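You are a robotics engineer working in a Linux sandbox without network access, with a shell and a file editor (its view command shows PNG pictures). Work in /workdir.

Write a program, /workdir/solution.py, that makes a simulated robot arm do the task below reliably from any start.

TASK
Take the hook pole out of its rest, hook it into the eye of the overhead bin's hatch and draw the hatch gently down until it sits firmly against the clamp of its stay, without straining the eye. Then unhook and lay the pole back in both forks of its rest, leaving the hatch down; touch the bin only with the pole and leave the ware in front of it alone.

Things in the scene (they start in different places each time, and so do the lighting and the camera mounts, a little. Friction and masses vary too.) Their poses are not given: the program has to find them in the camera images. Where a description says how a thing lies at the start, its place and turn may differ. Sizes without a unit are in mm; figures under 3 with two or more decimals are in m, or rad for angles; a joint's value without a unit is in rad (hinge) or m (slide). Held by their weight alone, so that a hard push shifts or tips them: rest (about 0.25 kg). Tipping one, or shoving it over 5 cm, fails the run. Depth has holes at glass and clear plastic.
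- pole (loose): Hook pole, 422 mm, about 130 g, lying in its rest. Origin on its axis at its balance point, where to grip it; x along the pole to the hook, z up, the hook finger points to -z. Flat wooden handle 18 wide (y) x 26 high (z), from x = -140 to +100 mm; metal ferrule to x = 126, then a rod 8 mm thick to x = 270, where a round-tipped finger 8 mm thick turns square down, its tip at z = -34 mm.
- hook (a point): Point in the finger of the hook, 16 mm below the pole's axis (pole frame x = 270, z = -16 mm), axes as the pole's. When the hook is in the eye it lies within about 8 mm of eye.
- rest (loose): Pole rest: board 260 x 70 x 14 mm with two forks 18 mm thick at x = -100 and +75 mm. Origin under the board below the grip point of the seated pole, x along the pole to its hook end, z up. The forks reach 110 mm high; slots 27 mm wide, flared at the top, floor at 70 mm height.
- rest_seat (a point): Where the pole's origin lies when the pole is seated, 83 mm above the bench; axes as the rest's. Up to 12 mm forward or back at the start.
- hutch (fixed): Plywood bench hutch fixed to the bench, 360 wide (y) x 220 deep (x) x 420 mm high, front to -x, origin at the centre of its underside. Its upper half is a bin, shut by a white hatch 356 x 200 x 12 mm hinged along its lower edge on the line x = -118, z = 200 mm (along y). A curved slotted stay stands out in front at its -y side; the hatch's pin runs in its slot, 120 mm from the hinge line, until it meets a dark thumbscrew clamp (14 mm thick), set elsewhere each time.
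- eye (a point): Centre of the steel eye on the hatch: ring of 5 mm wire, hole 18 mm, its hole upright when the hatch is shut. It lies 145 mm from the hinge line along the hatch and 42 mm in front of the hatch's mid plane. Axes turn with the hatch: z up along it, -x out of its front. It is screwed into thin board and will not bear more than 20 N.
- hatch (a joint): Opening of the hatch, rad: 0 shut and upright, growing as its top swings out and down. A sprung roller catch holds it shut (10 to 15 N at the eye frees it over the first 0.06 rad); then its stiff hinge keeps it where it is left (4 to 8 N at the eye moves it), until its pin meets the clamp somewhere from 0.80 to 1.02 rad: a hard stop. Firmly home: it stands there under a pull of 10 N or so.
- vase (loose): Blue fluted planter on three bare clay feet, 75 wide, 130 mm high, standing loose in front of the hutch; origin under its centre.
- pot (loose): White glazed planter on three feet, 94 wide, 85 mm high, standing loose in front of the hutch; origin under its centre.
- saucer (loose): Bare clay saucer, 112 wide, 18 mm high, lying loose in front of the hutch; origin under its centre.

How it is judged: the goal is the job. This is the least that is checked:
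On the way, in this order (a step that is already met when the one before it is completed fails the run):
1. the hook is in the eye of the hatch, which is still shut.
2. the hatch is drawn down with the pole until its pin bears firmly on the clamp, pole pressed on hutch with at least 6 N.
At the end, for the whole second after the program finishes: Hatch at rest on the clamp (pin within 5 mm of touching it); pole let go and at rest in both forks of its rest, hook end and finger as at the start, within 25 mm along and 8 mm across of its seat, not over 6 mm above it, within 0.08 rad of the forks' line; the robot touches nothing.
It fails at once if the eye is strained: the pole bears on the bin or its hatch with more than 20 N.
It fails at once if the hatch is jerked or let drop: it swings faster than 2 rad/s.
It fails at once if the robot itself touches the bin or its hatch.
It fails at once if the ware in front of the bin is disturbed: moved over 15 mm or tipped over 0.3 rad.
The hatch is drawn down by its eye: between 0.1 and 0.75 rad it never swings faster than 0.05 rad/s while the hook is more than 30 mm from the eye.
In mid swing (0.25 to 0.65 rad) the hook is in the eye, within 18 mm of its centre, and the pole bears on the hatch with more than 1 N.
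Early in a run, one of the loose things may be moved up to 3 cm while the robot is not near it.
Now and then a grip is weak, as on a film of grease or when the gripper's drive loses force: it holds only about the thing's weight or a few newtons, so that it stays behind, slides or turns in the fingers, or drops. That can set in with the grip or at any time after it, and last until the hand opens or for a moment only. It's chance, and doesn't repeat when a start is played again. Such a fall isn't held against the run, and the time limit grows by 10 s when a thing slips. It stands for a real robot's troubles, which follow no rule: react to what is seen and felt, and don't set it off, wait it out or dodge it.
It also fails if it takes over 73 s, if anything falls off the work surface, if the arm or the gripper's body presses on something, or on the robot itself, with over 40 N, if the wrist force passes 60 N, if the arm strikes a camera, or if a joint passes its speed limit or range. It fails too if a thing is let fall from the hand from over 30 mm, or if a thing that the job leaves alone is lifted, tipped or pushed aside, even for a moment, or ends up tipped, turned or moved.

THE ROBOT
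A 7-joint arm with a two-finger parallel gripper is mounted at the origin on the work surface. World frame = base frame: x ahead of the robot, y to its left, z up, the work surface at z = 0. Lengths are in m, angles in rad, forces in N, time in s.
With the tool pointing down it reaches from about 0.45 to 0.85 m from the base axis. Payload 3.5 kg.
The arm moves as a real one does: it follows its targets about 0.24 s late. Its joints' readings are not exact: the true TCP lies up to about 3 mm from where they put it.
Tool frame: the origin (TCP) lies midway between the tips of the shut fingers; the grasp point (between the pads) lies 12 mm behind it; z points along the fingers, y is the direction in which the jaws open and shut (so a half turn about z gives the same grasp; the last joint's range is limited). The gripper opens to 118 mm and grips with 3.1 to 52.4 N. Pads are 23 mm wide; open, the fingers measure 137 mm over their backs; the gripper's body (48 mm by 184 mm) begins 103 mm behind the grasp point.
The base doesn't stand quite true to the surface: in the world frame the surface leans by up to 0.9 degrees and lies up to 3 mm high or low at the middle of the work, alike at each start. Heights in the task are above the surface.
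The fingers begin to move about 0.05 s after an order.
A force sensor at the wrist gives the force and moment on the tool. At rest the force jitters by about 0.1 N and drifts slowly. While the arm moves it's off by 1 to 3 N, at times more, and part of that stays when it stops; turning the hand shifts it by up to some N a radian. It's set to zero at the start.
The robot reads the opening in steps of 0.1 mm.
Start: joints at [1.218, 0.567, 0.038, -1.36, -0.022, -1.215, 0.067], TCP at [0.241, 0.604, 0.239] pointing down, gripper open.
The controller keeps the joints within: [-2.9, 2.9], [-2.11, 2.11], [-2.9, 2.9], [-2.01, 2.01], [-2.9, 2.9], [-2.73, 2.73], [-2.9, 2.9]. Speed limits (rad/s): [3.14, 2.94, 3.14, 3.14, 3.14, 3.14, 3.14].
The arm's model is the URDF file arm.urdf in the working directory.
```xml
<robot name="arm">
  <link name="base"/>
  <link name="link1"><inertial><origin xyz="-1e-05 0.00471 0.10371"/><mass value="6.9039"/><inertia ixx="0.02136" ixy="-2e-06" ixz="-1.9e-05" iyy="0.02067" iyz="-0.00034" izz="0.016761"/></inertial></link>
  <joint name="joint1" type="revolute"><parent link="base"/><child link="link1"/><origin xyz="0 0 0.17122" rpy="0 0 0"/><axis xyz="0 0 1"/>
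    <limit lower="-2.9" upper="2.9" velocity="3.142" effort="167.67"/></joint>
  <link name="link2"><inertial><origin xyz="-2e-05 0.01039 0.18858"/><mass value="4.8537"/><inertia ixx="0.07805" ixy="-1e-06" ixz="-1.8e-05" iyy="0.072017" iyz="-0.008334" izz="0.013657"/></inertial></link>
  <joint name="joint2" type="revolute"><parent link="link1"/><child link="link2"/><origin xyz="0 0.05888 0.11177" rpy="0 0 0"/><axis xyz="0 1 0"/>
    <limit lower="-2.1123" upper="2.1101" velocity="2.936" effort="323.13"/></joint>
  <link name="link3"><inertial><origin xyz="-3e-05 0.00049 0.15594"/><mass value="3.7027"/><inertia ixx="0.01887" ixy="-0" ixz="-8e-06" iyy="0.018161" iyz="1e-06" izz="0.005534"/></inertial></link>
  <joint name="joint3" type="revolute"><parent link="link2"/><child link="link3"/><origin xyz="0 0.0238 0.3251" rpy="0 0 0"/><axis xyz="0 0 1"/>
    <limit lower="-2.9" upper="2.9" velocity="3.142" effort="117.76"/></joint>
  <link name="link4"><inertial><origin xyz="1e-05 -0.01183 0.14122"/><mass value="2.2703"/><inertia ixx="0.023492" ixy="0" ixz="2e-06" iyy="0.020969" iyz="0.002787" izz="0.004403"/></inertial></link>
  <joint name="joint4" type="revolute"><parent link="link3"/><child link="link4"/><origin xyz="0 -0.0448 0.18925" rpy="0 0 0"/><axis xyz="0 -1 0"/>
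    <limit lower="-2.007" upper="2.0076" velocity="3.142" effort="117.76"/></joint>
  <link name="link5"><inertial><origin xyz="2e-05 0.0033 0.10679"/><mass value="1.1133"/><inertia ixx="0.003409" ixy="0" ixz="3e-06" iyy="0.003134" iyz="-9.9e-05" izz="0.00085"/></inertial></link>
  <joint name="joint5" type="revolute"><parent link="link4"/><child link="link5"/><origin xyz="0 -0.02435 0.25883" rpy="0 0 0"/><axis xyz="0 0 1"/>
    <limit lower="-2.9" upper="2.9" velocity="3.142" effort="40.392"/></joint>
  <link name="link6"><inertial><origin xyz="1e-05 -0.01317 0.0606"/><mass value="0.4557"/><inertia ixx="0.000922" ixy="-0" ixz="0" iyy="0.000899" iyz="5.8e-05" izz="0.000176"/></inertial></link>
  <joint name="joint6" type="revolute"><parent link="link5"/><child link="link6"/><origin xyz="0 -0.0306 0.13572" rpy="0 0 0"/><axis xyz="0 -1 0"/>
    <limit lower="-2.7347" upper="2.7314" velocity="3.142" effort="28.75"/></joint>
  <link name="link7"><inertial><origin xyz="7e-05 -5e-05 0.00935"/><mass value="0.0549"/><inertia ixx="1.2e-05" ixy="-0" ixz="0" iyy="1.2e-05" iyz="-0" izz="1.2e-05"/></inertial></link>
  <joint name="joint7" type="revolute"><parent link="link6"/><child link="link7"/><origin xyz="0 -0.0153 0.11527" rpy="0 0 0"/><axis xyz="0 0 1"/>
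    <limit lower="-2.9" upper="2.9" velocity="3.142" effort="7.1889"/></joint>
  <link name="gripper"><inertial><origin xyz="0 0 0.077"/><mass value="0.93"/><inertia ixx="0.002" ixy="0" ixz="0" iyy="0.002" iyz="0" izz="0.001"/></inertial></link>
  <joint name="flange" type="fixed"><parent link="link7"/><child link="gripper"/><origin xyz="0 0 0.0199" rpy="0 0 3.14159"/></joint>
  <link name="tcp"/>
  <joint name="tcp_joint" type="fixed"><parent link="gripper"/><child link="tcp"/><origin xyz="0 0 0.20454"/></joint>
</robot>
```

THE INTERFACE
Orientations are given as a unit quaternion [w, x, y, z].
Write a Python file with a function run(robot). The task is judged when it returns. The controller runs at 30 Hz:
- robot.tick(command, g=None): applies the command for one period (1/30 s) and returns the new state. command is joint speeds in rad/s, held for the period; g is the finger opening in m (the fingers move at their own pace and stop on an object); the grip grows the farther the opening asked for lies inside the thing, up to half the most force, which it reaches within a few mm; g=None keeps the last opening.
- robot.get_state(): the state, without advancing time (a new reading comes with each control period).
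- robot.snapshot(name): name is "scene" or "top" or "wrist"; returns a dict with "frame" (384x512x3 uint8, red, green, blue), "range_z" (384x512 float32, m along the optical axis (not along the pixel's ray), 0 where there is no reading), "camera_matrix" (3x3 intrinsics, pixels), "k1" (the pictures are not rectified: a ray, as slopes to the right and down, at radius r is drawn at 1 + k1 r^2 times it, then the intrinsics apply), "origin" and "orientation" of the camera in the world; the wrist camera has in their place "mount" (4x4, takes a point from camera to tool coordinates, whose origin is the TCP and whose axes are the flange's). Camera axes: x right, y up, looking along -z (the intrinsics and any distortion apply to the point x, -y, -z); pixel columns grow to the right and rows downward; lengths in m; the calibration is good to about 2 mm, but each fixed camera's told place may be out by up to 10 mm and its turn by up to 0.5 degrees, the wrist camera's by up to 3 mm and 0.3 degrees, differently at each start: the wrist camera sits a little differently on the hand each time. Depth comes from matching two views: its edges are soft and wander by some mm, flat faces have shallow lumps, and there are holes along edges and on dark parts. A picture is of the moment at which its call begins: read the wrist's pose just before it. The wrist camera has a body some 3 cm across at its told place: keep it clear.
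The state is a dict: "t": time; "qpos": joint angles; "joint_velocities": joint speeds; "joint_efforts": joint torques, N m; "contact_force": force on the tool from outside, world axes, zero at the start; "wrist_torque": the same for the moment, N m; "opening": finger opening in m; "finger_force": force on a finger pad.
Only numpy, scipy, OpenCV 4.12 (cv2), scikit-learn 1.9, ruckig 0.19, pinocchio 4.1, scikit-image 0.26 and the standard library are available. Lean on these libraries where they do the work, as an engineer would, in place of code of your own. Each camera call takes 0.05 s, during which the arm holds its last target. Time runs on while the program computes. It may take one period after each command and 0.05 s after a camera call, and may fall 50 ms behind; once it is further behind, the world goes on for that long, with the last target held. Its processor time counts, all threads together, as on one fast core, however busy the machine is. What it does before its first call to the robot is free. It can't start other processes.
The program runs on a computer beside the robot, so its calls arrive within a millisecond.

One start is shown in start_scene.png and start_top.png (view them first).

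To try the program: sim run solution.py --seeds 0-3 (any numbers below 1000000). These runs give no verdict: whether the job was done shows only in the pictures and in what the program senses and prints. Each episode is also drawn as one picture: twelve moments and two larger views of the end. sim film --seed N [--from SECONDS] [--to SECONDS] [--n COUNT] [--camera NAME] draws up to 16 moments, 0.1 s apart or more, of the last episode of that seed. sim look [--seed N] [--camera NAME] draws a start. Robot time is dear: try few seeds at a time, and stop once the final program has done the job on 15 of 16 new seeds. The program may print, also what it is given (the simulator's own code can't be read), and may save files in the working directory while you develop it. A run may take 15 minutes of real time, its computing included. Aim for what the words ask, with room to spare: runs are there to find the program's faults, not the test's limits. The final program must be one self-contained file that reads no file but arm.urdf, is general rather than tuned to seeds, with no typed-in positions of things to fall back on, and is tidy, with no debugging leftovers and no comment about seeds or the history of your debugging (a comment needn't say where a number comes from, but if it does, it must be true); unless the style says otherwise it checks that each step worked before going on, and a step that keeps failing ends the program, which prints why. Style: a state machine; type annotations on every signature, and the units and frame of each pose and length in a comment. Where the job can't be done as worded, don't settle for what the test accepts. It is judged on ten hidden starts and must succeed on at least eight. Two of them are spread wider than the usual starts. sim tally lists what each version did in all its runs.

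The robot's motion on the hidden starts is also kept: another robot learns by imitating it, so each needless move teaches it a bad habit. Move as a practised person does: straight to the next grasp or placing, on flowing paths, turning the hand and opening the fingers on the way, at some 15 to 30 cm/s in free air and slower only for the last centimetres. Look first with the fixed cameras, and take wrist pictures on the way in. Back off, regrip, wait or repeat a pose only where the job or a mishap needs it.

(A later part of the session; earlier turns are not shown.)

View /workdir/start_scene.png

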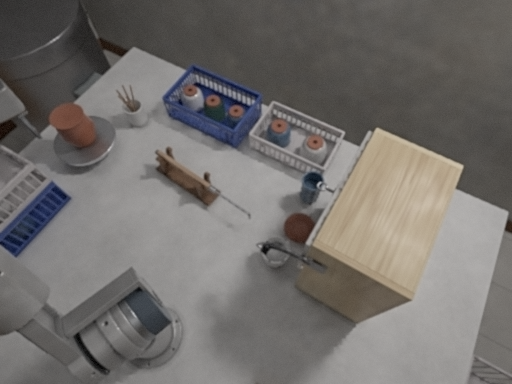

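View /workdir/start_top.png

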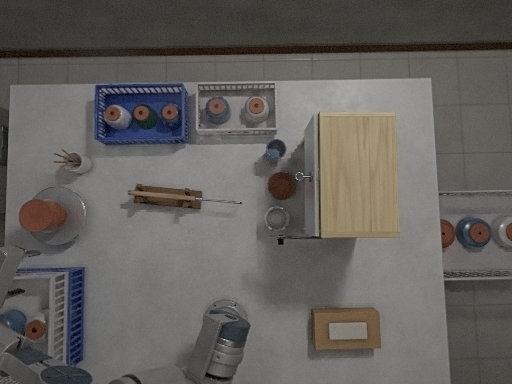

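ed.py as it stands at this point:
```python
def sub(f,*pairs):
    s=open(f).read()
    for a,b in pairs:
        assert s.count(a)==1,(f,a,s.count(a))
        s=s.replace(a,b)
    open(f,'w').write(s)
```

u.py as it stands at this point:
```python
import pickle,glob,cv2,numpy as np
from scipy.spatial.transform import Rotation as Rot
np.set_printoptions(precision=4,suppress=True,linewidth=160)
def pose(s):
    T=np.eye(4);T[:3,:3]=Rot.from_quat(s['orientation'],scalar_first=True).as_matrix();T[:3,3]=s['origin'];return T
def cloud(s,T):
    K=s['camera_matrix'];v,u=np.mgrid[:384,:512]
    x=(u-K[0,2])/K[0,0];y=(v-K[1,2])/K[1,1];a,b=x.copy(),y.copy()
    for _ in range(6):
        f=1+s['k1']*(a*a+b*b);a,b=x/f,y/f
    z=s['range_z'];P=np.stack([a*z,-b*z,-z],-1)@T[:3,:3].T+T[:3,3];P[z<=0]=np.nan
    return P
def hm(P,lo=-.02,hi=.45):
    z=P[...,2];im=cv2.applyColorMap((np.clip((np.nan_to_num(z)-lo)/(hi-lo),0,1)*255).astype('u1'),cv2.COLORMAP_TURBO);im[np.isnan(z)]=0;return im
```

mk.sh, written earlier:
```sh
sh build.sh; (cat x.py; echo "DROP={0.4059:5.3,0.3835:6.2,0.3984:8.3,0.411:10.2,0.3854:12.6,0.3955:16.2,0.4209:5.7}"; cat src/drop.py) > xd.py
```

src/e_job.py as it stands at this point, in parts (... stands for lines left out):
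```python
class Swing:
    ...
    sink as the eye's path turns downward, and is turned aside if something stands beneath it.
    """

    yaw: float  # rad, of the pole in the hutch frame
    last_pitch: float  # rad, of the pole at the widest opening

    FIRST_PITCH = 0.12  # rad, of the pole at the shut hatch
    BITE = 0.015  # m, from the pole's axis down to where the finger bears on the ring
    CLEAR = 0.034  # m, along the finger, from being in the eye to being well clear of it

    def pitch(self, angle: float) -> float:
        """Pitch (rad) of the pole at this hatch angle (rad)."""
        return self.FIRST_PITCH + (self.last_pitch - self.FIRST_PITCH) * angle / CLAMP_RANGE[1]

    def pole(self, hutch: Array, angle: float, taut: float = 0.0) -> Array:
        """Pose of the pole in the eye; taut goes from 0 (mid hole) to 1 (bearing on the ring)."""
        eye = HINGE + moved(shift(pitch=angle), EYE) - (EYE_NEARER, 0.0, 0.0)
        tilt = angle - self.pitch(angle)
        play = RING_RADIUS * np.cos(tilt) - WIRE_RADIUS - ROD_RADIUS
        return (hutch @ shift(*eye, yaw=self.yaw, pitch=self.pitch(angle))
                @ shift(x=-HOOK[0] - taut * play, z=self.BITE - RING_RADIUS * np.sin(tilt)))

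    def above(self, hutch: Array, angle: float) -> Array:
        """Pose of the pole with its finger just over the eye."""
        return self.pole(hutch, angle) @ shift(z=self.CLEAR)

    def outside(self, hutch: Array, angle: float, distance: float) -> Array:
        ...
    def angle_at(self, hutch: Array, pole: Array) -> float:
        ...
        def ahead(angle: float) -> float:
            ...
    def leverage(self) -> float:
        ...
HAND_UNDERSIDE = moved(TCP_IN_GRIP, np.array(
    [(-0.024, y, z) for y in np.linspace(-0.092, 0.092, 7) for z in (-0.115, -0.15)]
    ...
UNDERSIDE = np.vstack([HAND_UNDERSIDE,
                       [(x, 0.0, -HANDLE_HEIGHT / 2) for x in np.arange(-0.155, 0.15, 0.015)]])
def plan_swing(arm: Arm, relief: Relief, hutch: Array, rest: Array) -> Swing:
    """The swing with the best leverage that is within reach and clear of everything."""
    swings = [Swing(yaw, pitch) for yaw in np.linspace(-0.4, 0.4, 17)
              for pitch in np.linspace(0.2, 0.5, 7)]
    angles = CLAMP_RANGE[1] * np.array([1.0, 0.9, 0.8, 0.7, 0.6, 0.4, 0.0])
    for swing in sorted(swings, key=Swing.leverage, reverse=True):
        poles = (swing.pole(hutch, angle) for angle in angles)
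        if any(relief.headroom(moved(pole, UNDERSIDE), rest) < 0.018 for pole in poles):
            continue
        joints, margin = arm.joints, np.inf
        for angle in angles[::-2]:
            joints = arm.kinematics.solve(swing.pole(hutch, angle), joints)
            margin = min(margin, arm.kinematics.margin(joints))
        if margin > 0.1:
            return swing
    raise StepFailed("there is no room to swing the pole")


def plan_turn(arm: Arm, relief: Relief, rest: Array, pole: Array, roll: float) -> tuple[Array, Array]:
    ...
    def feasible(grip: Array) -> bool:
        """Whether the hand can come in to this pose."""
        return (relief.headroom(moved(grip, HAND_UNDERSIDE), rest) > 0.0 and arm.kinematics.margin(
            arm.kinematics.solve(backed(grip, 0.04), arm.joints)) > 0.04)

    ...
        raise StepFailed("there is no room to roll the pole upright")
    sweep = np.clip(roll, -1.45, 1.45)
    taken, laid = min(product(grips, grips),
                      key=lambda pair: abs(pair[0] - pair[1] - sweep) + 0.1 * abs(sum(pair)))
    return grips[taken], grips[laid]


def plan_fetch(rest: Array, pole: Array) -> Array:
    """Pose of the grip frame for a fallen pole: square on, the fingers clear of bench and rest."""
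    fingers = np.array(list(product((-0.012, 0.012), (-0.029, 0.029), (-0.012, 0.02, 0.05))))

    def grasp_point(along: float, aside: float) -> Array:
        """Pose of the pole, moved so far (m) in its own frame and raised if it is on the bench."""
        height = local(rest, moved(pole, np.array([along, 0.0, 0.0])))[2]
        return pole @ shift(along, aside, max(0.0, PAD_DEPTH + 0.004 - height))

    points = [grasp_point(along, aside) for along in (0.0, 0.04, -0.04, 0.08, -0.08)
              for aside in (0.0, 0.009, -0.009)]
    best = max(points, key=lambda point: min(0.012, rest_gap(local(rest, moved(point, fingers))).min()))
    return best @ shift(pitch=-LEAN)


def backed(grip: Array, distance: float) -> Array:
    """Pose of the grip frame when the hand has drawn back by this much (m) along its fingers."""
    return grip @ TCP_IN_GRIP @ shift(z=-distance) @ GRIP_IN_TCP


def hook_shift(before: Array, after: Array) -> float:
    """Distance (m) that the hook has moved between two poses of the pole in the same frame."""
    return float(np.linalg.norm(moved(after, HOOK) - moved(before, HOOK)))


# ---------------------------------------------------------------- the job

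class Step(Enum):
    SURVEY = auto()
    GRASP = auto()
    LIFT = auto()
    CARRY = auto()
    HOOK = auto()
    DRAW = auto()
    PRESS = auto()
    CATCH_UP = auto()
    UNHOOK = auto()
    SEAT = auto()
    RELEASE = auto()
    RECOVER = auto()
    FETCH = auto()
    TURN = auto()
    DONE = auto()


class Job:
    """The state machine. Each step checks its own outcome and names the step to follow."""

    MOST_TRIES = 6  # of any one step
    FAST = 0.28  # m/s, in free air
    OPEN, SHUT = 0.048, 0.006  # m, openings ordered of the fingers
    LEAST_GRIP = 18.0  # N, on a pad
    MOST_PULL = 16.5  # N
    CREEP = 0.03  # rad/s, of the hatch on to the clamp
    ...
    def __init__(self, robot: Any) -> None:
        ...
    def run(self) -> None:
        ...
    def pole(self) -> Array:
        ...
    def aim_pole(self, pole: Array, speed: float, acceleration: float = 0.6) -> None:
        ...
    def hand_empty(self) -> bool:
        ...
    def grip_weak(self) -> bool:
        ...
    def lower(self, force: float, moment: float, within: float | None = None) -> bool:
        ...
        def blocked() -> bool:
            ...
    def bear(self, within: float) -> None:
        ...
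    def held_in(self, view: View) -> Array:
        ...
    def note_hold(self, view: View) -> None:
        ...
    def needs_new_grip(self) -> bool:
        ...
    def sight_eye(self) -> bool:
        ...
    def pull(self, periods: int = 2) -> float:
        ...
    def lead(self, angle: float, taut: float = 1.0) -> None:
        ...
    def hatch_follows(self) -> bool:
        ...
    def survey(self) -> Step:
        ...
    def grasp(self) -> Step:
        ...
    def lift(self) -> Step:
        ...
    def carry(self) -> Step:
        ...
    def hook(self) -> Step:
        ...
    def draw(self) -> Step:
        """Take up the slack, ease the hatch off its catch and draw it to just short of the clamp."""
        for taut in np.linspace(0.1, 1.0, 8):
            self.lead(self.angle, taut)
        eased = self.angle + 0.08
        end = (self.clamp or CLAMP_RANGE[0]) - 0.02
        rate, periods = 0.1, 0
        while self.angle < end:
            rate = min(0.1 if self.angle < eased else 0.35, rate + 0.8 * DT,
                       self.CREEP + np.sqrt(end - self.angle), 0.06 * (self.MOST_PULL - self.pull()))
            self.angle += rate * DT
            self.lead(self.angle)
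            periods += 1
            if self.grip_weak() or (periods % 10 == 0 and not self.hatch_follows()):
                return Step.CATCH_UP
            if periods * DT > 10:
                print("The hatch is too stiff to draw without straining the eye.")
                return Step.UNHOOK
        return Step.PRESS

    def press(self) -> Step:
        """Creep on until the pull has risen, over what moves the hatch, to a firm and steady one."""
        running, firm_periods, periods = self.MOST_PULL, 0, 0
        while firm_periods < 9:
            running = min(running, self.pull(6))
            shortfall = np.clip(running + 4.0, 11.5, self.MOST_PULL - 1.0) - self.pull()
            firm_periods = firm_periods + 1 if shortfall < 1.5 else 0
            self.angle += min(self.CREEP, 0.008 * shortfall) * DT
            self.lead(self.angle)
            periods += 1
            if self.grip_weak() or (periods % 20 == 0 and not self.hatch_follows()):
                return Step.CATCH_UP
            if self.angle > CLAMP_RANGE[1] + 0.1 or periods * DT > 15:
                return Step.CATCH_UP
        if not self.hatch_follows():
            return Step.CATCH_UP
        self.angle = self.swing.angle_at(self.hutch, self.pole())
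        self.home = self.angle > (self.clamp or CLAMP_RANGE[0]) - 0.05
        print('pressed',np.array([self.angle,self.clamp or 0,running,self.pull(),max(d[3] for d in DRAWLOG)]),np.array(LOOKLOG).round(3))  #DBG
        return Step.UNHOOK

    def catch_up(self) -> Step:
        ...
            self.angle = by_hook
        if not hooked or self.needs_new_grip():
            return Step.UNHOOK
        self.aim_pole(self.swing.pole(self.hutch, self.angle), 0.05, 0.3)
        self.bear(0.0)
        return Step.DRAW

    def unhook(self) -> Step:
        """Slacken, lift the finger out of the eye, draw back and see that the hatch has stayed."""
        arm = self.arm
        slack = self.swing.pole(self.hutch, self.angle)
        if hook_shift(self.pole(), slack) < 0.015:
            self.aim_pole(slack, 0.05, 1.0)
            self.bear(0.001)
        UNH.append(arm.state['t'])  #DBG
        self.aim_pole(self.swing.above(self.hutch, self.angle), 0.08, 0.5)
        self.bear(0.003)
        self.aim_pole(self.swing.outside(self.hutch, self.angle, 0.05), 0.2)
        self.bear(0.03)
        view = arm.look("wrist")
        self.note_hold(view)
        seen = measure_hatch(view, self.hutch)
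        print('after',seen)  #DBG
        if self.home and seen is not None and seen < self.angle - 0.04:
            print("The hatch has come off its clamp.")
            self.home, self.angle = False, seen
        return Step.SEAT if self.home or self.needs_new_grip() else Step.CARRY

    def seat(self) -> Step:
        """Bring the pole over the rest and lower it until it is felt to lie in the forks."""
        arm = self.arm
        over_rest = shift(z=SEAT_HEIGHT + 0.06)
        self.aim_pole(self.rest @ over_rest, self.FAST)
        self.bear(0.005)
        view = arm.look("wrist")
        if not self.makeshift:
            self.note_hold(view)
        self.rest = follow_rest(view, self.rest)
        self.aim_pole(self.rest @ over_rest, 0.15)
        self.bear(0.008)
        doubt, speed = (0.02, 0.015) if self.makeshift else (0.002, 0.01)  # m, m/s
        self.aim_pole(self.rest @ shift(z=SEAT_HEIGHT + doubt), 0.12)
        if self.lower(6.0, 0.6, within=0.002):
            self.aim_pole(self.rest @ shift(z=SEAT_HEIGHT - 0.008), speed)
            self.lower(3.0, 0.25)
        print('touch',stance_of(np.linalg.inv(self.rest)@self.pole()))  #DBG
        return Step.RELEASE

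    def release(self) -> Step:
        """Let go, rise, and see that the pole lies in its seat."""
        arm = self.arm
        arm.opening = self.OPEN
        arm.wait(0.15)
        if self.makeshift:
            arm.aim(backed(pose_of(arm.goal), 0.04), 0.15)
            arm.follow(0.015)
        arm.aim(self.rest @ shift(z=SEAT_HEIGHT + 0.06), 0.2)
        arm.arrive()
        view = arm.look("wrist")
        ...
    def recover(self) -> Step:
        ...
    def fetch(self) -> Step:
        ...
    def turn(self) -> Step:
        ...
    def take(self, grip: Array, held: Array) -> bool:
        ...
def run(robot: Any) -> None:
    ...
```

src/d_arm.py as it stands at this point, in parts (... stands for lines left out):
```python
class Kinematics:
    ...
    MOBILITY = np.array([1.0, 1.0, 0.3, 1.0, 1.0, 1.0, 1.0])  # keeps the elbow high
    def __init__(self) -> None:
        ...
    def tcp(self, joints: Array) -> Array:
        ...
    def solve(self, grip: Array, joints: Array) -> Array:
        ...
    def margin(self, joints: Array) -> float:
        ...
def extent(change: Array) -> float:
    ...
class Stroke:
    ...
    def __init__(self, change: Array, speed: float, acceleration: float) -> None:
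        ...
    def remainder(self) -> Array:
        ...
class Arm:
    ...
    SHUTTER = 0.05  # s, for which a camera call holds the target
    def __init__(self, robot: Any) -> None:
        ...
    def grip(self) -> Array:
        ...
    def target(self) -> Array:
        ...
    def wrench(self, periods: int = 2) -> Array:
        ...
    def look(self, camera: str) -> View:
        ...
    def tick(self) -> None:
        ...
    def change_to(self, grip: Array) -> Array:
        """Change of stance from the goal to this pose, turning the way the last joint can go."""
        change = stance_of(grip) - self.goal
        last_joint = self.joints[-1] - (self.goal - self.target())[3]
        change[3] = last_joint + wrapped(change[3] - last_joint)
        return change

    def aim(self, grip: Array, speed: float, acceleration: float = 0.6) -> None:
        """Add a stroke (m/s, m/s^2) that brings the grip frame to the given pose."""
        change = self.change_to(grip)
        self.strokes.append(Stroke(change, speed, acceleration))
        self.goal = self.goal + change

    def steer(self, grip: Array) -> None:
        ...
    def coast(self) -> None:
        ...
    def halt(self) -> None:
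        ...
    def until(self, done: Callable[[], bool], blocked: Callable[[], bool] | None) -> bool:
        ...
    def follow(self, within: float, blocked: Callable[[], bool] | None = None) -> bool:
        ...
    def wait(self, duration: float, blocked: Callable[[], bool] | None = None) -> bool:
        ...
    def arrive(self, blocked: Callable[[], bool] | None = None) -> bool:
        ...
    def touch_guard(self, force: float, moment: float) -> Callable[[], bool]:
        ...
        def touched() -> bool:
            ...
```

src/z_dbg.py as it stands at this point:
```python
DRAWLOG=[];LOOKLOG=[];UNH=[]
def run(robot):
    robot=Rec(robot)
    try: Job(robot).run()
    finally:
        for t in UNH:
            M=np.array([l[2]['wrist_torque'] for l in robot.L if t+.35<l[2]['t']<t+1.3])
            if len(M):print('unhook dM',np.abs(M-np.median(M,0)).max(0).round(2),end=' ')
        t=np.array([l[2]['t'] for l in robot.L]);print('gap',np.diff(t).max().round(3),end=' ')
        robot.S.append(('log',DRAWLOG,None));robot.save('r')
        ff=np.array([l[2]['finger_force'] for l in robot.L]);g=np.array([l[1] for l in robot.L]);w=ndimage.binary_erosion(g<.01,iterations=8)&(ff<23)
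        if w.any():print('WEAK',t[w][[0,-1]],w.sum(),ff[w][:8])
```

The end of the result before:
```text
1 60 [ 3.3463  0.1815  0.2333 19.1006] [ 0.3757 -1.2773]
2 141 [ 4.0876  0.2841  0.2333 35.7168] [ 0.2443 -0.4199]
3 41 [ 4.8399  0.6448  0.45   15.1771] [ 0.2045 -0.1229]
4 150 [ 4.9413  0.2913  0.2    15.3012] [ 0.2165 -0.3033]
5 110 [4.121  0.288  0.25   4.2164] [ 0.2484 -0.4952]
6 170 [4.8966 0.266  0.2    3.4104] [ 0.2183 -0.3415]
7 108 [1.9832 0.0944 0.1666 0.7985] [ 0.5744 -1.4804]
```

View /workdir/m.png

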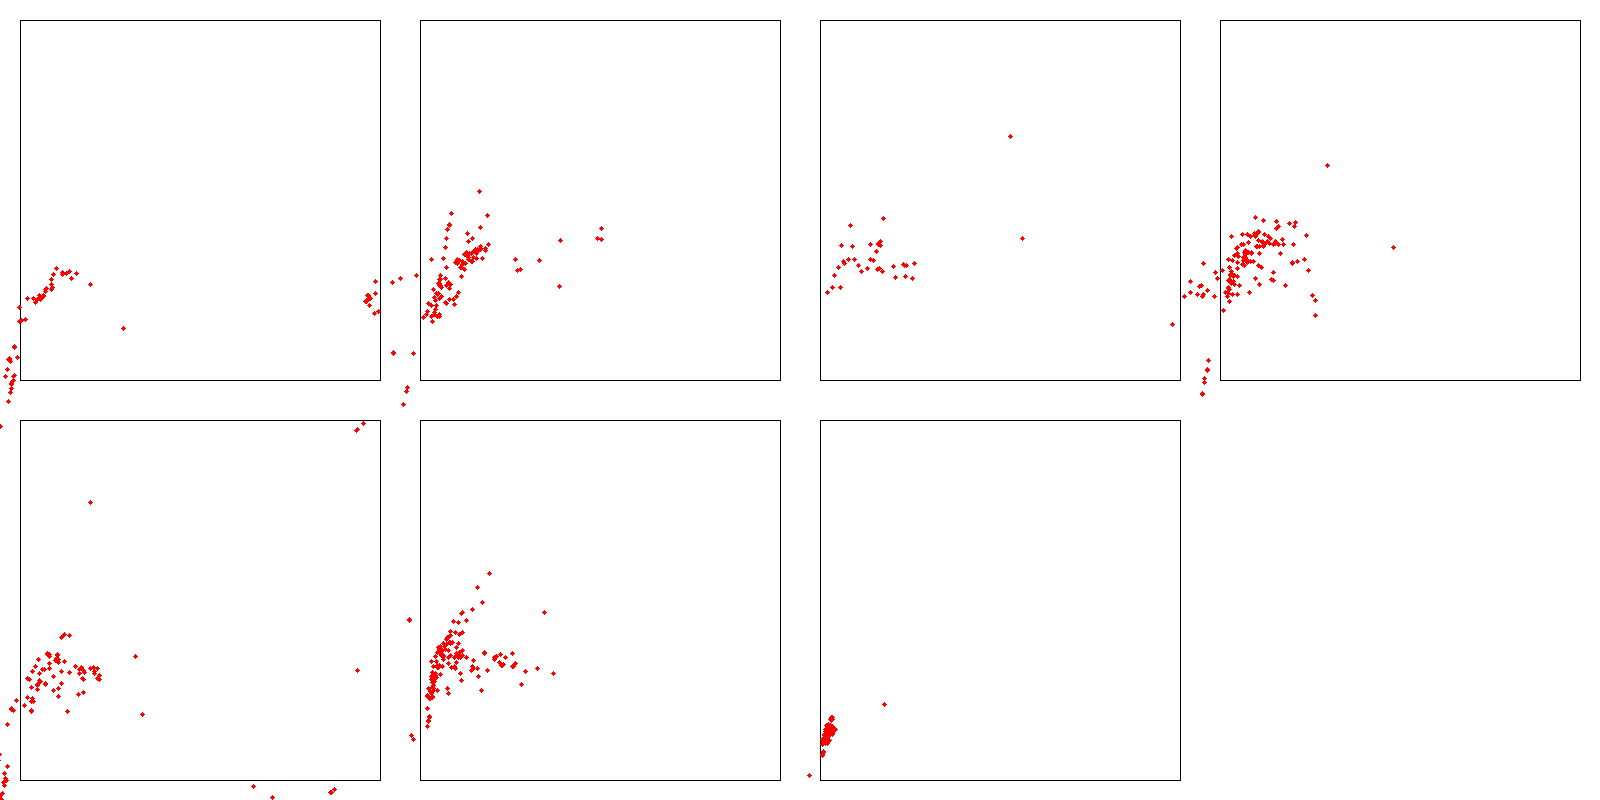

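```bash
cd /workdir; python3 - <<'E'
from ed import sub
s=open('src/e_job.py').read()
i=s.index('    def unhook(self)');j=s.index('    def seat(self)')
s=s[:i]+'''    def unhook(self) -> Step:
        """Slacken, lift the finger out of the eye, see that it is clear, and draw back."""
        arm = self.arm
        UNH.append(arm.state['t'])  #DBG
        self.slacken()
        above = self.swing.above(self.hutch, self.angle)
        self.aim_pole(above, 0.07, 0.5)
        if not arm.until(lambda: hook_shift(self.pole(), above) < 0.009 or not arm.strokes,
                         lambda: self.pull() > 7.0):
            print("The finger binds in the eye.")
            arm.halt()
            arm.wait(LAG)
            self.note_hold(arm.look("wrist"))
            return Step.UNHOOK
        view = arm.look("wrist")
        self.note_hold(view)
        if hook_shift(pose_of(arm.goal) @ self.held, above) > SLIP:
            return Step.UNHOOK
        self.aim_pole(self.swing.outside(self.hutch, self.angle, 0.05), 0.2)
        self.bear(0.03)
        seen = measure_hatch(arm.look("wrist"), self.hutch)
        print('after',seen)  #DBG
        if self.home and seen is not None and seen < self.angle - 0.025:
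            print("The hatch has come off its clamp.")
            self.home, self.angle = False, seen
        return Step.SEAT if self.home or self.needs_new_grip() else Step.CARRY

    def slacken(self) -> None:
        """Give way to the load on the hook until it is gone.

        A loaded finger sticks to the ring, and the joints stick until their targets have turned
        back by some mm, so the way given is as long as it needs to be, not a set one.
        """
        arm = self.arm
        pole = self.pole()
        sense = np.sign(pole[:3, 0] @ (arm.wrench() - self.unloaded)[:3])

        def slack() -> bool:
            return sense * pole[:3, 0] @ (arm.wrench() - self.unloaded)[:3] < 3.0

        for way, speed in ((0.004, 0.05), (0.009, 0.01)):
            if not slack():
                self.aim_pole(pole @ shift(x=sense * way, z=way), speed, 1.0)
                arm.follow(0.0, slack)
        arm.coast()

'''+s[j:]
i=s.index('def plan_fetch');j=s.index('def backed')
s=s[:i]+'''def plan_fetch(rest: Array, pole: Array) -> Array:
    """Pose of the grip frame for a fallen pole: square on, the fingers clear of bench and rest."""
    fingers = np.array(list(product((-0.012, 0.012), (-0.034, -0.024, 0.024, 0.034),
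                                    (-PAD_DEPTH, 0.02, 0.05))))

    def grasp_point(along: float, aside: float, floor: float) -> Array:
        """Pose of the pole, moved in its own frame (m), the finger tips kept over a height (m)."""
        height = local(rest, moved(pole, np.array([along, 0.0, 0.0])))[2]
        return pole @ shift(along, aside, max(0.0, floor + PAD_DEPTH + 0.004 - height))

    def room(point: Array) -> float:
        """Distance (m), as far as it matters, of the open fingers from the rest."""
        return min(0.012, rest_gap(local(rest, moved(point, fingers))).min())

    for floor in (0.0, BOARD_HEIGHT - 0.002):
        best = max((grasp_point(along, aside, floor) for along in (0.0, 0.04, -0.04, 0.08, -0.08)
                    for aside in (0.0, 0.009, -0.009)), key=room)
        if room(best) > 0.001:
            return best @ shift(pitch=-LEAN)
    raise StepFailed("the fallen pole lies too close to its rest to be gripped")


'''+s[j:]
open('src/e_job.py','w').write(s)
sub('src/e_job.py',
("    BITE = 0.015  # m, from the pole's axis down to where the finger bears on the ring\n",""),
("    CLEAR = 0.034  # m, along the finger, from being in the eye to being well clear of it\n","    CLEAR = 0.012  # m, of the finger's tip over the near side of the ring\n"),
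('''    def pole(self, hutch''','''    def bite(self, angle: float) -> float:
        """How far (m) below the pole's axis the finger bears on the ring at this hatch angle (rad).

        The wider the hatch, the tighter the finger sits in the tilted ring, so the less goes in.
        """
        return 0.015 + 0.005 * angle

    def pole(self, hutch'''),
("z=self.BITE - RING","z=self.bite(angle) - RING"),
("@ shift(z=self.CLEAR)","@ shift(z=WIRE_RADIUS - HOOK_TIP[2] - self.bite(angle) + self.CLEAR)"),
("        self.angle = self.swing.angle_at(self.hutch, self.pole())\n        self.home","        self.angle = self.swing.angle_at(self.hutch, self.pole()) - 0.008  # less the grip's give\n        self.home"),
("(self.clamp or CLAMP_RANGE[0]) - 0.05","(self.clamp or CLAMP_RANGE[0]) - 0.07"),
("end = (self.clamp or CLAMP_RANGE[0]) - 0.02","end = (self.clamp or CLAMP_RANGE[0]) - 0.04"),
("MOST_TRIES = 6","MOST_TRIES = 8"),
('''        return (relief.headroom(moved(grip, HAND_UNDERSIDE), rest) > 0.0 and arm.kinematics.margin(
            arm.kinematics.solve(backed(grip, 0.04), arm.joints)) > 0.04)
''','''        return (relief.headroom(moved(grip, HAND_UNDERSIDE), rest) > 0.0
                and arm.least_margin([backed(grip, 0.04), shift(z=0.06) @ grip]) > 0.05)
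'''),
('''        joints, margin = arm.joints, np.inf
        for angle in angles[::-2]:
            joints = arm.kinematics.solve(swing.pole(hutch, angle), joints)
            margin = min(margin, arm.kinematics.margin(joints))
        if margin > 0.1:
''','''        if arm.least_margin([swing.pole(hutch, angle) for angle in angles[::-3]]) > 0.1:
'''),
('''        self.bear(0.008)
        doubt, speed = (0.02, 0.015) if self.makeshift else (0.002, 0.01)  # m, m/s
        self.aim_pole(self.rest @ shift(z=SEAT_HEIGHT + doubt), 0.12)
        if self.lower(6.0, 0.6, within=0.002):
            self.aim_pole(self.rest @ shift(z=SEAT_HEIGHT - 0.008), speed)
            self.lower(3.0, 0.25)
''','''        self.bear(0.008)
        doubt, speed, force = (0.03, 0.016, 7.0) if self.makeshift else (0.002, 0.01, 3.0)  # m, m/s, N
        self.aim_pole(self.rest @ shift(z=SEAT_HEIGHT + doubt), 0.12)
        if self.lower(7.0, 1.0, within=0.002):
            self.aim_pole(self.rest @ shift(z=SEAT_HEIGHT - 0.008), speed)
            self.lower(force, 0.12 * force)
'''))
sub('src/d_arm.py',('''    def aim(self''','''    def least_margin(self, grips: list[Array]) -> float:
        """Least angle (rad) left to a joint limit on straight ways through these poses in turn."""
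        stance, joints, margin = self.target(), self.joints, np.inf
        for grip in grips:
            change = self.goal + self.change_to(grip) - stance
            steps = int(extent(change) / 0.06) + 1
            for _ in range(steps):
                stance = stance + change / steps
                joints = self.kinematics.solve(pose_of(stance), joints)
                margin = min(margin, self.kinematics.margin(joints))
        return margin

    def aim(self'''))
sub('src/z_dbg.py',('''            M=np.array([l[2]['wrist_torque'] for l in robot.L if t+.35<l[2]['t']<t+1.3])
            if len(M):print('unhook dM',np.abs(M-np.median(M,0)).max(0).round(2),end=' ')
''','''            M=np.array([l[2]['contact_force'] for l in robot.L if t<l[2]['t']<t+2.4])
            if len(M):print('unhook F',np.linalg.norm(M-np.median(M[-8:],0),axis=1)[::3].round().astype(int))
'''))
E
sh mk.sh; sim run x.py --seeds 0,6,8,11,13 | grep -v -e drawn -e printed
```

```text
seed 0: ran (21.98 s)
  peaks (forces smoothed over 0.04 s; joint_speed as a share of its limit): {'wrist_N': 13.02, 'joint_speed': 0.55}
    SURVEY 0.0; GRASP 2.02; LIFT 3.98; held [-0.0005 -0.0009 -0.0017  0.0009  0.0007 -0.    ] 26.182534396648407
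    CARRY 4.52; 0.0 0.5
    HOOK 6.95; DRAW 8.27; PRESS 12.6; pressed [ 0.9565  0.9843  3.3844 13.3631 13.3631] [0.011 0.002 0.003 0.002 0.006 0.006 0.007 0.008 0.008 0.016 0.025 0.013 0.022]
    UNHOOK 14.1; after 0.9765801161557714
    SEAT 16.6; prong [-0.     -0.0003] [0.0162 0.0143]
    touch [-0.0003  0.0005  0.0831  0.0002 -0.0009  0.0014]
    RELEASE 19.4; seated [-0.0004 -0.0005  0.0828 -0.008  -0.0018  0.    ]
    Done: the hatch is on its clamp and the pole is in its rest.
    unhook F [13 13 13 13 13 11 10  9  8  7  5  4  0  1  1  1  4  1  1  1  1  0  1]
    gap 0.083 saved d/r_44402818.pkl
seed 6: ran (22.73 s)
  peaks (forces smoothed over 0.04 s; joint_speed as a share of its limit): {'wrist_N': 13.12, 'joint_speed': 0.6}
    SURVEY 0.0; GRASP 1.98; LIFT 3.88; held [ 0.0005 -0.0012 -0.0007  0.0007  0.0012  0.    ] 26.190011501312256
    CARRY 4.42; 0.0 0.5
    HOOK 6.65; DRAW 7.97; PRESS 12.48; pressed [ 0.9955  1.0293  3.4581 13.1403 13.1403] [0.009 0.006 0.004 0.003 0.007 0.005 0.007 0.013 0.014 0.016 0.021 0.019 0.019]
    UNHOOK 13.77; The finger binds in the eye.
    UNHOOK 15.22; after 1.0176088095108518
    SEAT 17.65; prong [-0.0001 -0.0023] [0.0156 0.0142]
    touch [-0.0007  0.0003  0.0831  0.0009 -0.0008  0.0015]
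    RELEASE 20.18; seated [-0.001   0.0001  0.0829 -0.0058 -0.003   0.    ]
    Done: the hatch is on its clamp and the pole is in its rest.
    unhook F [8 8 8 9 9 8 6 6 6 4 3 3 3 2 2 2 2 2 2 2 1 0 1]
    unhook F [8 8 8 8 8 8 7 6 6 5 4 1 1 1 4 5 2 1 1 1 1 1 1]
    gap 0.083 saved d/r_44422089.pkl
seed 8: ran (28.3 s)
  peaks (forces smoothed over 0.04 s; joint_speed as a share of its limit): {'wrist_N': 13.15, 'joint_speed': 0.58}
    SURVEY 0.0; GRASP 2.18; LIFT 4.15; held [-0.      0.0011 -0.0001 -0.0051 -0.0011 -0.    ] 26.198523938655853
    CARRY 4.68; -0.3 0.5
    HOOK 7.12; DRAW 8.43; PRESS 12.73; pressed [ 0.9665  0.973   3.6254 12.3843 12.3843] [ 0.01  -0.007 -0.006 -0.003 -0.     0.005  0.008  0.011  0.015  0.014  0.017  0.022  0.014  0.016]
    UNHOOK 15.32; The finger binds in the eye.
    UNHOOK 16.8; The finger binds in the eye.
    UNHOOK 18.25; The finger binds in the eye.
    UNHOOK 19.7; The finger binds in the eye.
    UNHOOK 21.15; The finger binds in the eye.
    UNHOOK 22.6; The finger binds in the eye.
    UNHOOK 24.05; The finger binds in the eye.
    UNHOOK 25.5; The finger binds in the eye.
    Stopped at step UNHOOK: it keeps failing.
    unhook F [6 6 6 6 6 7 6 5 5 4 4 3 1 1 1 1 2 1 1 1 1 0 0]
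    unhook F [3 3 3 3 3 3 2 2 2 2 1 1 2 2 2 2 1 2 1 1 1 0 0]
    unhook F [3 3 2 2 2 2 2 1 1 2 1 1 2 2 2 2 2 1 1 1 0 0 0]
    unhook F [4 3 3 3 3 3 2 2 2 2 2 3 3 3 3 2 1 1 1 1 1 0 0]
    unhook F [2 1 1 1 0 0 0 1 1 1 1 0 3 3 2 1 1 2 1 1 1 0 1]
    unhook F [2 1 1 1 1 0 1 1 1 2 1 0 3 3 2 1 1 1 1 1 0 0 1]
    unhook F [3 2 2 2 3 2 1 1 1 1 2 1 3 3 3 1 1 1 1 1 0 0 1]
    unhook F [2 3 3 3 3 3 4 4 5 5 4 1 0 0]
    gap 0.083 saved d/r_44572403.pkl
seed 11: ran (20.93 s)
  peaks (forces smoothed over 0.04 s; joint_speed as a share of its limit): {'wrist_N': 15.23, 'joint_speed': 0.64}
    SURVEY 0.0; GRASP 1.88; LIFT 3.82; held [-0.     -0.0011  0.     -0.0024 -0.0007 -0.    ] 26.19744300842285
    CARRY 4.35; -0.1 0.5
    HOOK 6.45; DRAW 7.77; PRESS 11.62; pressed [ 0.8147  0.8305  3.2009 12.9919 12.9919] [ 0.014 -0.007 -0.006 -0.006 -0.001  0.001  0.002  0.003  0.009  0.011  0.01   0.009]
    UNHOOK 13.68; after 0.8338761987553248
    SEAT 15.92; prong [-0.001 -0.   ] [0.0141 0.0141]
    touch [-0.0012  0.0004  0.0837  0.0025 -0.0005  0.0015]
    RELEASE 18.35; seated [-0.001  -0.0008  0.0831 -0.0087 -0.0023  0.    ]
    Done: the hatch is on its clamp and the pole is in its rest.
    unhook F [13 13 12 11  9  8  7  6  4  1  1  1  1  1  0  1  0  1  1  0  1  1  1]
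    gap 0.083 saved d/r_44480963.pkl
seed 13: ran (21.18 s)
  peaks (forces smoothed over 0.04 s; joint_speed as a share of its limit): {'wrist_N': 17.71, 'joint_speed': 0.63}
    SURVEY 0.0; GRASP 1.92; LIFT 3.88; held [-0.0005 -0.0017 -0.0001 -0.0004 -0.0017 -0.    ] 26.188251972198486
    CARRY 4.42; 0.0 0.5
    HOOK 6.58; DRAW 7.9; PRESS 11.72; pressed [ 0.8081  0.8141  2.5438 11.9709 11.9709] [ 0.013 -0.008 -0.006 -0.006 -0.004 -0.002  0.001  0.004  0.005  0.006  0.     0.002  0.002]
    UNHOOK 14.23; after 0.821293911730108
    SEAT 16.17; prong [-0.0004 -0.0012] [0.0162 0.0141]
    touch [-0.0014  0.0003  0.0843  0.0025 -0.0003  0.0014]
    RELEASE 18.63; seated [-0.0006  0.0004  0.0836 -0.003  -0.003   0.    ]
    Done: the hatch is on its clamp and the pole is in its rest.
    unhook F [12 13 12  9  6  3  1  1  1  1  1  0  0  1  1  1  1  1  2  1  1  1  1]
    gap 0.083 saved d/r_44691518.pkl
5 run
```

```bash
cd /workdir; cat > t16.py <<'E'
from u import *
from lib import *
import sys
K=Kinematics()
L,S=pickle.load(open(sys.argv[1],'rb'));a,b,st=map(float,sys.argv[2:5])
c=S[0][1]['qpos']+np.cumsum([l[0] for l in L],0)/30
G=None
for i in range(0,len(L),int(st)):
    s=L[i][2]
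    if a<s['t']<b:
        g=K.tcp(s['qpos'])@GRIP_IN_TCP
        if G is None:G=g;q0=s['qpos']
        h=lambda q:((local(G,moved(K.tcp(q)@GRIP_IN_TCP,HOOK))-HOOK)*1e3).round(1)
        print(round(s['t'],2),h(c[i]),h(s['qpos']),(s['contact_force']@G[:3,:3]).round(1),(s['wrist_torque']@G[:3,:3]).round(2),((c[i]-s['qpos'])*1e3).round())
for n,s,x in S[:-1]:
    if n=='wrist' and a-1<s['t']<b+2:print(round(s['t'],2),stance_of(locate_held_pole(View(x,K.tcp(s['qpos'])))))
E
python3 t16.py d/r_44572403.pkl 14.8 18.3 2; python3 t16.py d/r_44402818.pkl 14.0 16.2 2;python3 - <<'E'
from u import *
for f in sorted(glob.glob('d/r_44*')):
    L,S=pickle.load(open(f,'rb'));F=np.array([np.linalg.norm(l[2]['contact_force']) for l in L]);t=np.array([l[2]['t'] for l in L])
    from scipy.signal import find_peaks
    i=find_peaks(F,height=6,distance=40)[0];print(f,t[i].round(1),F[i].round(0))
E
```

```text
14.92 [-2.   0.2 -1.9] [-0. -0.  0.] [ 7.7  1.6 -1.7] [ 0.18 -0.55  0.39] [1. 4. 2. 1. 1. 2. 2.]
14.98 [-2.1  0.2 -2. ] [-0.  -0.1 -0.1] [ 8.   1.7 -1.8] [ 0.2  -0.64  0.41] [1. 4. 2. 1. 1. 2. 2.]
15.05 [-2.2  0.3 -2.1] [-0.  -0.1 -0.1] [ 8.6  1.6 -1.5] [ 0.2  -0.72  0.44] [1. 3. 2. 1. 1. 2. 2.]
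15.12 [-2.3  0.3 -2.1] [-0.1 -0.1 -0.2] [ 9.2  1.7 -1.7] [ 0.21 -0.82  0.46] [1. 3. 2. 1. 1. 2. 2.]
15.18 [-2.3  0.4 -2.1] [-0.1 -0.2 -0.2] [ 9.8  1.8 -1.8] [ 0.22 -0.89  0.47] [1. 2. 2. 1. 1. 2. 1.]
15.25 [-2.3  0.4 -2.1] [-0.1 -0.2 -0.3] [10.3  1.7 -1.7] [ 0.22 -0.96  0.49] [1. 2. 2. 1. 1. 2. 1.]
15.32 [-2.3  0.5 -2.1] [-0.1 -0.2 -0.3] [10.6  1.7 -1.4] [ 0.22 -1.02  0.49] [1. 1. 2. 2. 1. 2. 1.]
15.43 [-2.1  0.4 -1.8] [-0.1 -0.2 -0.3] [10.7  1.6 -1.3] [ 0.22 -1.11  0.48] [1. 0. 2. 1. 1. 2. 1.]
15.5 [-0.6  0.3 -0.5] [-0.2 -0.1 -0.3] [11.2  1.4 -1.2] [ 0.21 -1.12  0.46] [ 0. -2.  1. -0. -0.  0. -0.]
15.57 [1.7 0.  1.7] [-0.2 -0.1 -0.3] [11.   1.8 -1.5] [ 0.22 -1.13  0.46] [-1. -7. -1. -2. -3. -2. -2.]
15.63 [ 3.5 -0.2  3.4] [-0.2 -0.1 -0.3] [11.1  1.8 -1.3] [ 0.21 -1.13  0.46] [ -1. -10.  -2.  -4.  -4.  -3.  -3.]
15.7 [ 3.9 -0.2  3.7] [-0.2 -0.1 -0.3] [11.1  1.7 -1.5] [ 0.21 -1.11  0.47] [ -1. -11.  -2.  -4.  -5.  -4.  -4.]
15.77 [ 3.9 -0.2  3.8] [-0.2 -0.1 -0.3] [11.2  1.6 -2.2] [ 0.19 -1.1   0.45] [ -1. -11.  -2.  -4.  -5.  -4.  -4.]
15.83 [ 4.3 -0.2  4.2] [-0.2 -0.1 -0.2] [11.4  1.7 -1.4] [ 0.21 -1.11  0.43] [ -1. -11.  -2.  -5.  -5.  -4.  -4.]
15.9 [ 4.7 -0.2  4.6] [-0.2  0.  -0.1] [11.7  1.5 -1.6] [ 0.17 -1.1   0.36] [ -1. -11.  -2.  -5.  -6.  -5.  -4.]
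15.97 [ 5.2 -0.2  5.1] [-0.2  0.1 -0. ] [11.4  1.3 -2.1] [ 0.16 -1.09  0.31] [ -1. -11.  -3.  -6.  -6.  -5.  -4.]
16.03 [ 5.7 -0.2  5.6] [-0.1  0.2  0.1] [11.7  1.4 -2. ] [ 0.12 -1.08  0.26] [ -2. -11.  -3.  -6.  -7.  -5.  -4.]
16.1 [ 6.2 -0.2  6. ] [-0.1  0.2  0.3] [10.1  1.  -2. ] [ 0.11 -0.81  0.24] [ -2. -11.  -3.  -7.  -7.  -5.  -4.]
16.17 [ 6.6 -0.2  6.5] [-0.1  0.3  0.4] [10.3  1.2 -2.3] [ 0.1  -0.78  0.19] [ -2. -11.  -3.  -7.  -8.  -6.  -4.]
16.23 [ 7.1 -0.2  7. ] [-0.1  0.4  0.5] [10.9  0.9 -2.5] [ 0.07 -0.77  0.15] [ -2. -11.  -4.  -7.  -8.  -6.  -4.]
16.3 [ 7.6 -0.2  7.5] [-0.   0.4  0.7] [ 9.2  0.5 -2.7] [ 0.07 -0.47  0.14] [ -2. -11.  -4.  -8.  -9.  -6.  -4.]
16.37 [ 8.  -0.2  7.9] [0.  0.8 0.9] [ 8.6  0.4 -2.6] [-0.03 -0.29 -0.07] [ -2. -11.  -4.  -8.  -8.  -7.  -5.]
16.43 [ 8.5 -0.2  8.4] [0.  1.  1.1] [ 8.5 -0.1 -3.1] [-0.07 -0.25 -0.16] [ -2. -11.  -5.  -9.  -9.  -7.  -5.]
16.5 [ 8.8 -0.2  8.7] [0.  1.2 1.2] [ 7.9 -0.  -2.7] [-0.08 -0.17 -0.2 ] [ -2. -11.  -5.  -9.  -9.  -7.  -5.]
16.57 [ 8.8 -0.2  8.8] [0.  1.5 1.4] [ 7.3 -0.3 -2.3] [-0.1  -0.05 -0.23] [-2. -9. -5. -9. -9. -7. -5.]
16.63 [0.  1.5 1.4] [0.1 1.7 1.6] [ 5.1 -0.  -2. ] [-0.06  0.14 -0.15] [ 0.  1. -0.  0.  0.  1.  0.]
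16.7 [0.  1.5 1.4] [0.  1.7 1.6] [ 4.6  0.9 -1.7] [0.05 0.05 0.06] [ 0.  1. -0.  0.  1.  0.  0.]
16.77 [0.  1.5 1.4] [0.  1.7 1.6] [ 4.5  0.5 -1.5] [ 0.05 -0.01  0.1 ] [ 0.  1. -0.  0.  1.  0.  0.]
16.88 [0.  1.5 1.4] [0.  1.7 1.6] [ 4.5  1.  -1.7] [ 0.06 -0.    0.1 ] [ 0.  1. -0.  0.  1.  0.  0.]
16.95 [0.7 1.5 2.1] [0.  1.7 1.6] [ 4.8  1.1 -1.6] [ 0.05 -0.01  0.1 ] [ 0. -1. -1. -1. -0. -0. -0.]
17.02 [2.2 1.6 3.7] [0.  1.7 1.6] [ 4.7  0.8 -1.5] [ 0.06 -0.    0.11] [-0. -5. -2. -2. -2. -2. -2.]
17.08 [3.7 1.7 5.2] [0.  1.7 1.6] [ 4.7  0.9 -1.6] [ 0.06 -0.01  0.11] [-0. -9. -3. -3. -3. -3. -4.]
17.15 [4.1 1.7 5.6] [0.  1.7 1.6] [ 4.6  0.8 -1.5] [ 0.05 -0.    0.1 ] [ -1. -10.  -3.  -4.  -4.  -3.  -5.]
17.22 [4.1 1.7 5.6] [0.  1.7 1.6] [ 4.6  1.  -1.6] [0.05 0.01 0.1 ] [ -1. -10.  -3.  -4.  -4.  -3.  -5.]
17.28 [4.5 1.7 6. ] [0.  1.8 1.6] [ 4.5  1.  -1.7] [ 0.06 -0.01  0.1 ] [ -1. -11.  -3.  -4.  -4.  -4.  -5.]
17.35 [5.  1.7 6.5] [0.  1.9 1.7] [ 4.6  0.7 -1.8] [0.   0.02 0.01] [ -1. -11.  -3.  -5.  -5.  -4.  -5.]
17.42 [5.4 1.7 6.9] [0.  2.  1.8] [ 5.1  0.7 -1.7] [-0.01  0.02 -0.06] [ -1. -11.  -4.  -5.  -5.  -4.  -5.]
17.48 [5.9 1.7 7.4] [0.  2.1 1.9] [ 5.2  0.2 -2.1] [-0.05  0.02 -0.09] [ -1. -11.  -4.  -6.  -6.  -5.  -5.]
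17.55 [6.4 1.7 7.9] [0.  2.2 2. ] [ 5.4 -0.1 -1.9] [-0.06  0.05 -0.14] [ -1. -11.  -4.  -6.  -6.  -5.  -5.]
17.62 [6.9 1.7 8.3] [0.1 2.3 2.1] [ 5.4 -0.2 -2.2] [-0.08  0.05 -0.21] [ -1. -11.  -5.  -6.  -7.  -6.  -5.]
17.68 [7.3 1.7 8.8] [0.1 2.4 2.2] [ 5.5 -0.2 -2.2] [-0.13  0.08 -0.25] [ -1. -11.  -5.  -7.  -7.  -6.  -5.]
17.75 [7.8 1.7 9.3] [0.1 2.5 2.3] [ 5.7 -0.4 -2.9] [-0.14  0.07 -0.32] [ -1. -11.  -5.  -7.  -8.  -7.  -5.]
17.82 [8.3 1.7 9.8] [0.1 2.6 2.3] [ 5.6 -0.5 -2.6] [-0.17  0.09 -0.35] [ -1. -11.  -5.  -8.  -8.  -7.  -5.]
17.88 [ 8.8  1.7 10.2] [0.1 2.7 2.4] [ 6.1 -0.7 -2.7] [-0.17  0.09 -0.42] [ -2. -11.  -6.  -8.  -9.  -7.  -5.]
17.95 [ 9.1  1.7 10.5] [0.1 2.8 2.5] [ 6.4 -0.5 -2.9] [-0.2   0.09 -0.41] [ -2. -11.  -6.  -9.  -9.  -8.  -5.]
18.02 [ 9.1  1.7 10.6] [0.1 2.9 2.7] [ 5.2 -0.3 -2.4] [-0.14  0.17 -0.34] [-2. -9. -6. -9. -9. -7. -5.]
18.08 [0.1 2.9 2.7] [0.2 2.9 2.9] [ 5.2 -0.  -2.6] [-0.16  0.21 -0.35] [ 1.  2. -1.  0.  1.  1. -0.]
18.15 [0.1 2.9 2.7] [0.2 2.9 2.9] [ 5.  -0.2 -2.3] [-0.16  0.21 -0.34] [ 1.  2. -1.  0.  1.  1. -0.]
18.22 [0.1 2.9 2.7] [0.2 2.9 2.9] [ 5.2 -0.2 -2.4] [-0.16  0.2  -0.35] [ 1.  2. -1.  0.  1.  1. -0.]
14.12 [-0.0005  0.0009 -0.0002 -0.0033 -0.0019 -0.    ]
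14.83 [-0.0005  0.001  -0.0002 -0.002   0.0004 -0.    ]
15.32 [-0.      0.0012 -0.0003 -0.0024  0.0022  0.    ]
16.8 [-0.0005  0.0011 -0.0002 -0.0042  0.0004  0.    ]
18.25 [-0.0005  0.0009 -0.0003 -0.0056 -0.0013 -0.    ]
19.7 [ 0.      0.0011 -0.0004 -0.0097 -0.0012 -0.    ]
14.07 [-1.3  0.  -0.7] [-0.  0.  0.] [13.7  0.5 -1. ] [ 0.12 -1.44  0.26] [ 0.  1.  1.  1.  1. -0.  1.]
14.18 [-1.2  0.  -0.6] [-0.  0. -0.] [14.   0.6 -1. ] [ 0.11 -1.48  0.24] [ 0.  0.  1.  1.  1. -0.  0.]
14.25 [-0.4  0.   0. ] [-0.  0. -0.] [14.1  0.4 -0.8] [ 0.12 -1.48  0.25] [ 0. -1.  1.  0.  0. -0. -0.]
14.32 [1.5 0.  1.7] [-0.  0. -0.] [14.   0.3 -0.8] [ 0.12 -1.48  0.25] [-0. -5. -0. -2. -2. -1. -2.]
14.38 [3.3 0.  3.4] [-0.  0. -0.] [13.9  0.4 -1.2] [ 0.11 -1.47  0.25] [-1. -8. -1. -4. -3. -2. -3.]
14.45 [4. 0. 4.] [-0.  0. -0.] [14.1  0.3 -1. ] [ 0.12 -1.47  0.24] [-1. -9. -1. -4. -4. -2. -4.]
14.52 [4. 0. 4.] [-0.  0. -0.] [13.9  0.3 -1. ] [ 0.12 -1.47  0.25] [-1. -9. -1. -5. -4. -2. -4.]
14.58 [4.4 0.  4.4] [-0.  0. -0.] [13.5  0.5 -1.4] [ 0.1  -1.44  0.23] [ -1. -10.  -2.  -5.  -4.  -2.  -4.]
14.65 [4.9 0.  4.9] [0.  0.1 0.1] [13.3  0.4 -1.3] [ 0.09 -1.3   0.19] [ -1. -10.  -2.  -5.  -5.  -3.  -4.]
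14.72 [5.4 0.  5.3] [0.1 0.4 0.5] [11.6  0.1 -1.3] [ 0.02 -0.9   0.  ] [ -1. -10.  -2.  -6.  -5.  -3.  -4.]
14.78 [5.8 0.  5.8] [0.2 0.6 0.7] [10.7 -0.3 -1.4] [-0.02 -0.73 -0.06] [ -1. -10.  -2.  -6.  -5.  -3.  -4.]
14.85 [6.3 0.  6.3] [0.2 0.6 0.8] [10.3 -0.3 -1.7] [-0.05 -0.55 -0.11] [ -1. -10.  -3.  -7.  -6.  -3.  -5.]
14.92 [6.8 0.  6.8] [0.2 0.7 1. ] [ 9.6 -0.1 -2.1] [-0.07 -0.43 -0.16] [ -1. -10.  -3.  -7.  -6.  -4.  -5.]
14.98 [7.2 0.  7.2] [0.3 0.8 1.2] [ 8.7 -0.7 -2. ] [-0.09 -0.24 -0.22] [ -1. -10.  -3.  -8.  -7.  -4.  -5.]
15.05 [7.7 0.  7.7] [0.3 0.9 1.3] [ 8.5 -0.6 -1.8] [-0.11 -0.12 -0.27] [ -2. -10.  -3.  -8.  -7.  -4.  -5.]
15.12 [8.2 0.  8.2] [0.3 1.  1.5] [ 7.6 -0.8 -2.1] [-0.14  0.04 -0.3 ] [ -2. -10.  -4.  -9.  -8.  -4.  -5.]
15.18 [8.7 0.  8.6] [0.4 1.3 1.8] [ 5.9 -1.3 -1.9] [-0.21  0.36 -0.46] [ -2. -10.  -4.  -9.  -8.  -5.  -5.]
15.25 [9. 0. 9.] [0.5 1.5 2. ] [ 5.4 -1.1 -1.9] [-0.21  0.48 -0.46] [ -2. -10.  -4. -10.  -8.  -5.  -5.]
15.32 [9. 0. 9.] [0.5 1.7 2.2] [ 4.5 -1.5 -2.5] [-0.24  0.67 -0.52] [ -2.  -9.  -4. -10.  -8.  -5.  -4.]
15.38 [8.9 0.  9.4] [1.2 2.9 3.3] [ 0.9 -0.1 -1.6] [-0.01  0.98 -0.02] [-2. -8. -4. -8. -5. -6. -3.]
15.45 [ 8.6  0.  11. ] [2.2 3.2 4.3] [ 0.3  0.2 -1. ] [0.   0.99 0.01] [-1. -7. -4. -4. -3. -9. -4.]
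15.52 [ 8.   0.  14.1] [2.9 3.1 4.9] [ 0.9 -0.5 -1.5] [-0.02  0.99 -0.  ] [  1.  -9.  -4.   1.  -1. -15.  -6.]
15.58 [ 7.2  0.  18.1] [3.7 2.5 6.4] [ 0.7  0.4 -1.6] [0.02 1.   0.01] [  3. -12.  -4.   6.   1. -21.  -9.]
15.65 [ 6.4  0.  22.2] [4.9 1.4 8.8] [ 0.6  0.9 -1.8] [0.01 1.01 0.01] [  5. -14.  -4.  11.   2. -24. -12.]
15.72 [ 5.6  0.  26. ] [ 6.4  0.1 11.9] [-0.4  0.4 -0.7] [0.03 1.18 0.02] [  7. -14.  -3.  16.   3. -25. -13.]
15.78 [ 5.1  0.  28.7] [ 6.8 -0.2 14.8] [-3.1  0.  -2.6] [-0.05  1.99 -0.13] [  7. -13.  -3.  18.   4. -26. -12.]
15.85 [ 4.9  0.  29.9] [ 6.8 -0.1 19.6] [-0.3  0.2 -1.1] [0.02 1.02 0.05] [  5. -10.  -2.  16.   4. -20. -10.]
15.92 [ 4.8  0.  30.1] [ 7.2 -0.2 24.7] [ 0.2  0.3 -1. ] [-0.01  0.95 -0.01] [  4.  -6.  -1.  11.   4. -12.  -7.]
16.03 [ 4.7  0.  30.2] [ 6.5  1.  28.9] [ 0.5  0.4 -0.8] [0.02 0.99 0.01] [ 2. -2.  0.  5.  5. -5. -4.]
16.1 [ 4.1  0.  30.7] [ 6.1  1.3 30.2] [ 0.3  0.5 -0.8] [ 0.01  0.99 -0.  ] [ 2. -6.  1.  5.  7. -5. -5.]
16.17 [ 2.7  0.  31.9] [ 5.6  0.9 30.4] [ 0.5  0.  -1.4] [ 0.02  1.02 -0.  ] [  2. -14.   2.   7.   9.  -6. -10.]
13.27 [-0.001  -0.0008 -0.0015 -0.0003 -0.0013 -0.    ]
13.98 [-0.001  -0.0008 -0.0014  0.0023  0.0023  0.    ]
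14.1 [-0.001  -0.0007 -0.0015  0.0016  0.0037  0.    ]
15.92 [-0.001  -0.0009 -0.0016  0.0009 -0.0007 -0.    ]
16.6 [-0.001  -0.0009 -0.0015  0.0012 -0.0002 -0.    ]
18.05 [-0.0005 -0.0008 -0.0016  0.0005 -0.0014 -0.    ]
d/r_44402818.pkl [ 4.2  9.  10.8 14.4 19.4] [ 8. 11.  6. 14. 11.]
d/r_44422089.pkl [ 8.8 14.1 15.6 20.2] [10. 14.  9. 15.]
d/r_44480963.pkl [ 8.6 13.8 18.4] [ 8. 13. 19.]
d/r_44572403.pkl [ 9.2 16.1 17.8 19.2 20.8 22.2 23.6 25.1 26.5] [ 8. 12.  6.  8.  9. 11. 11. 10. 11.]
d/r_44691518.pkl [ 8.8 14.4 18.7] [ 9. 12. 21.]
```

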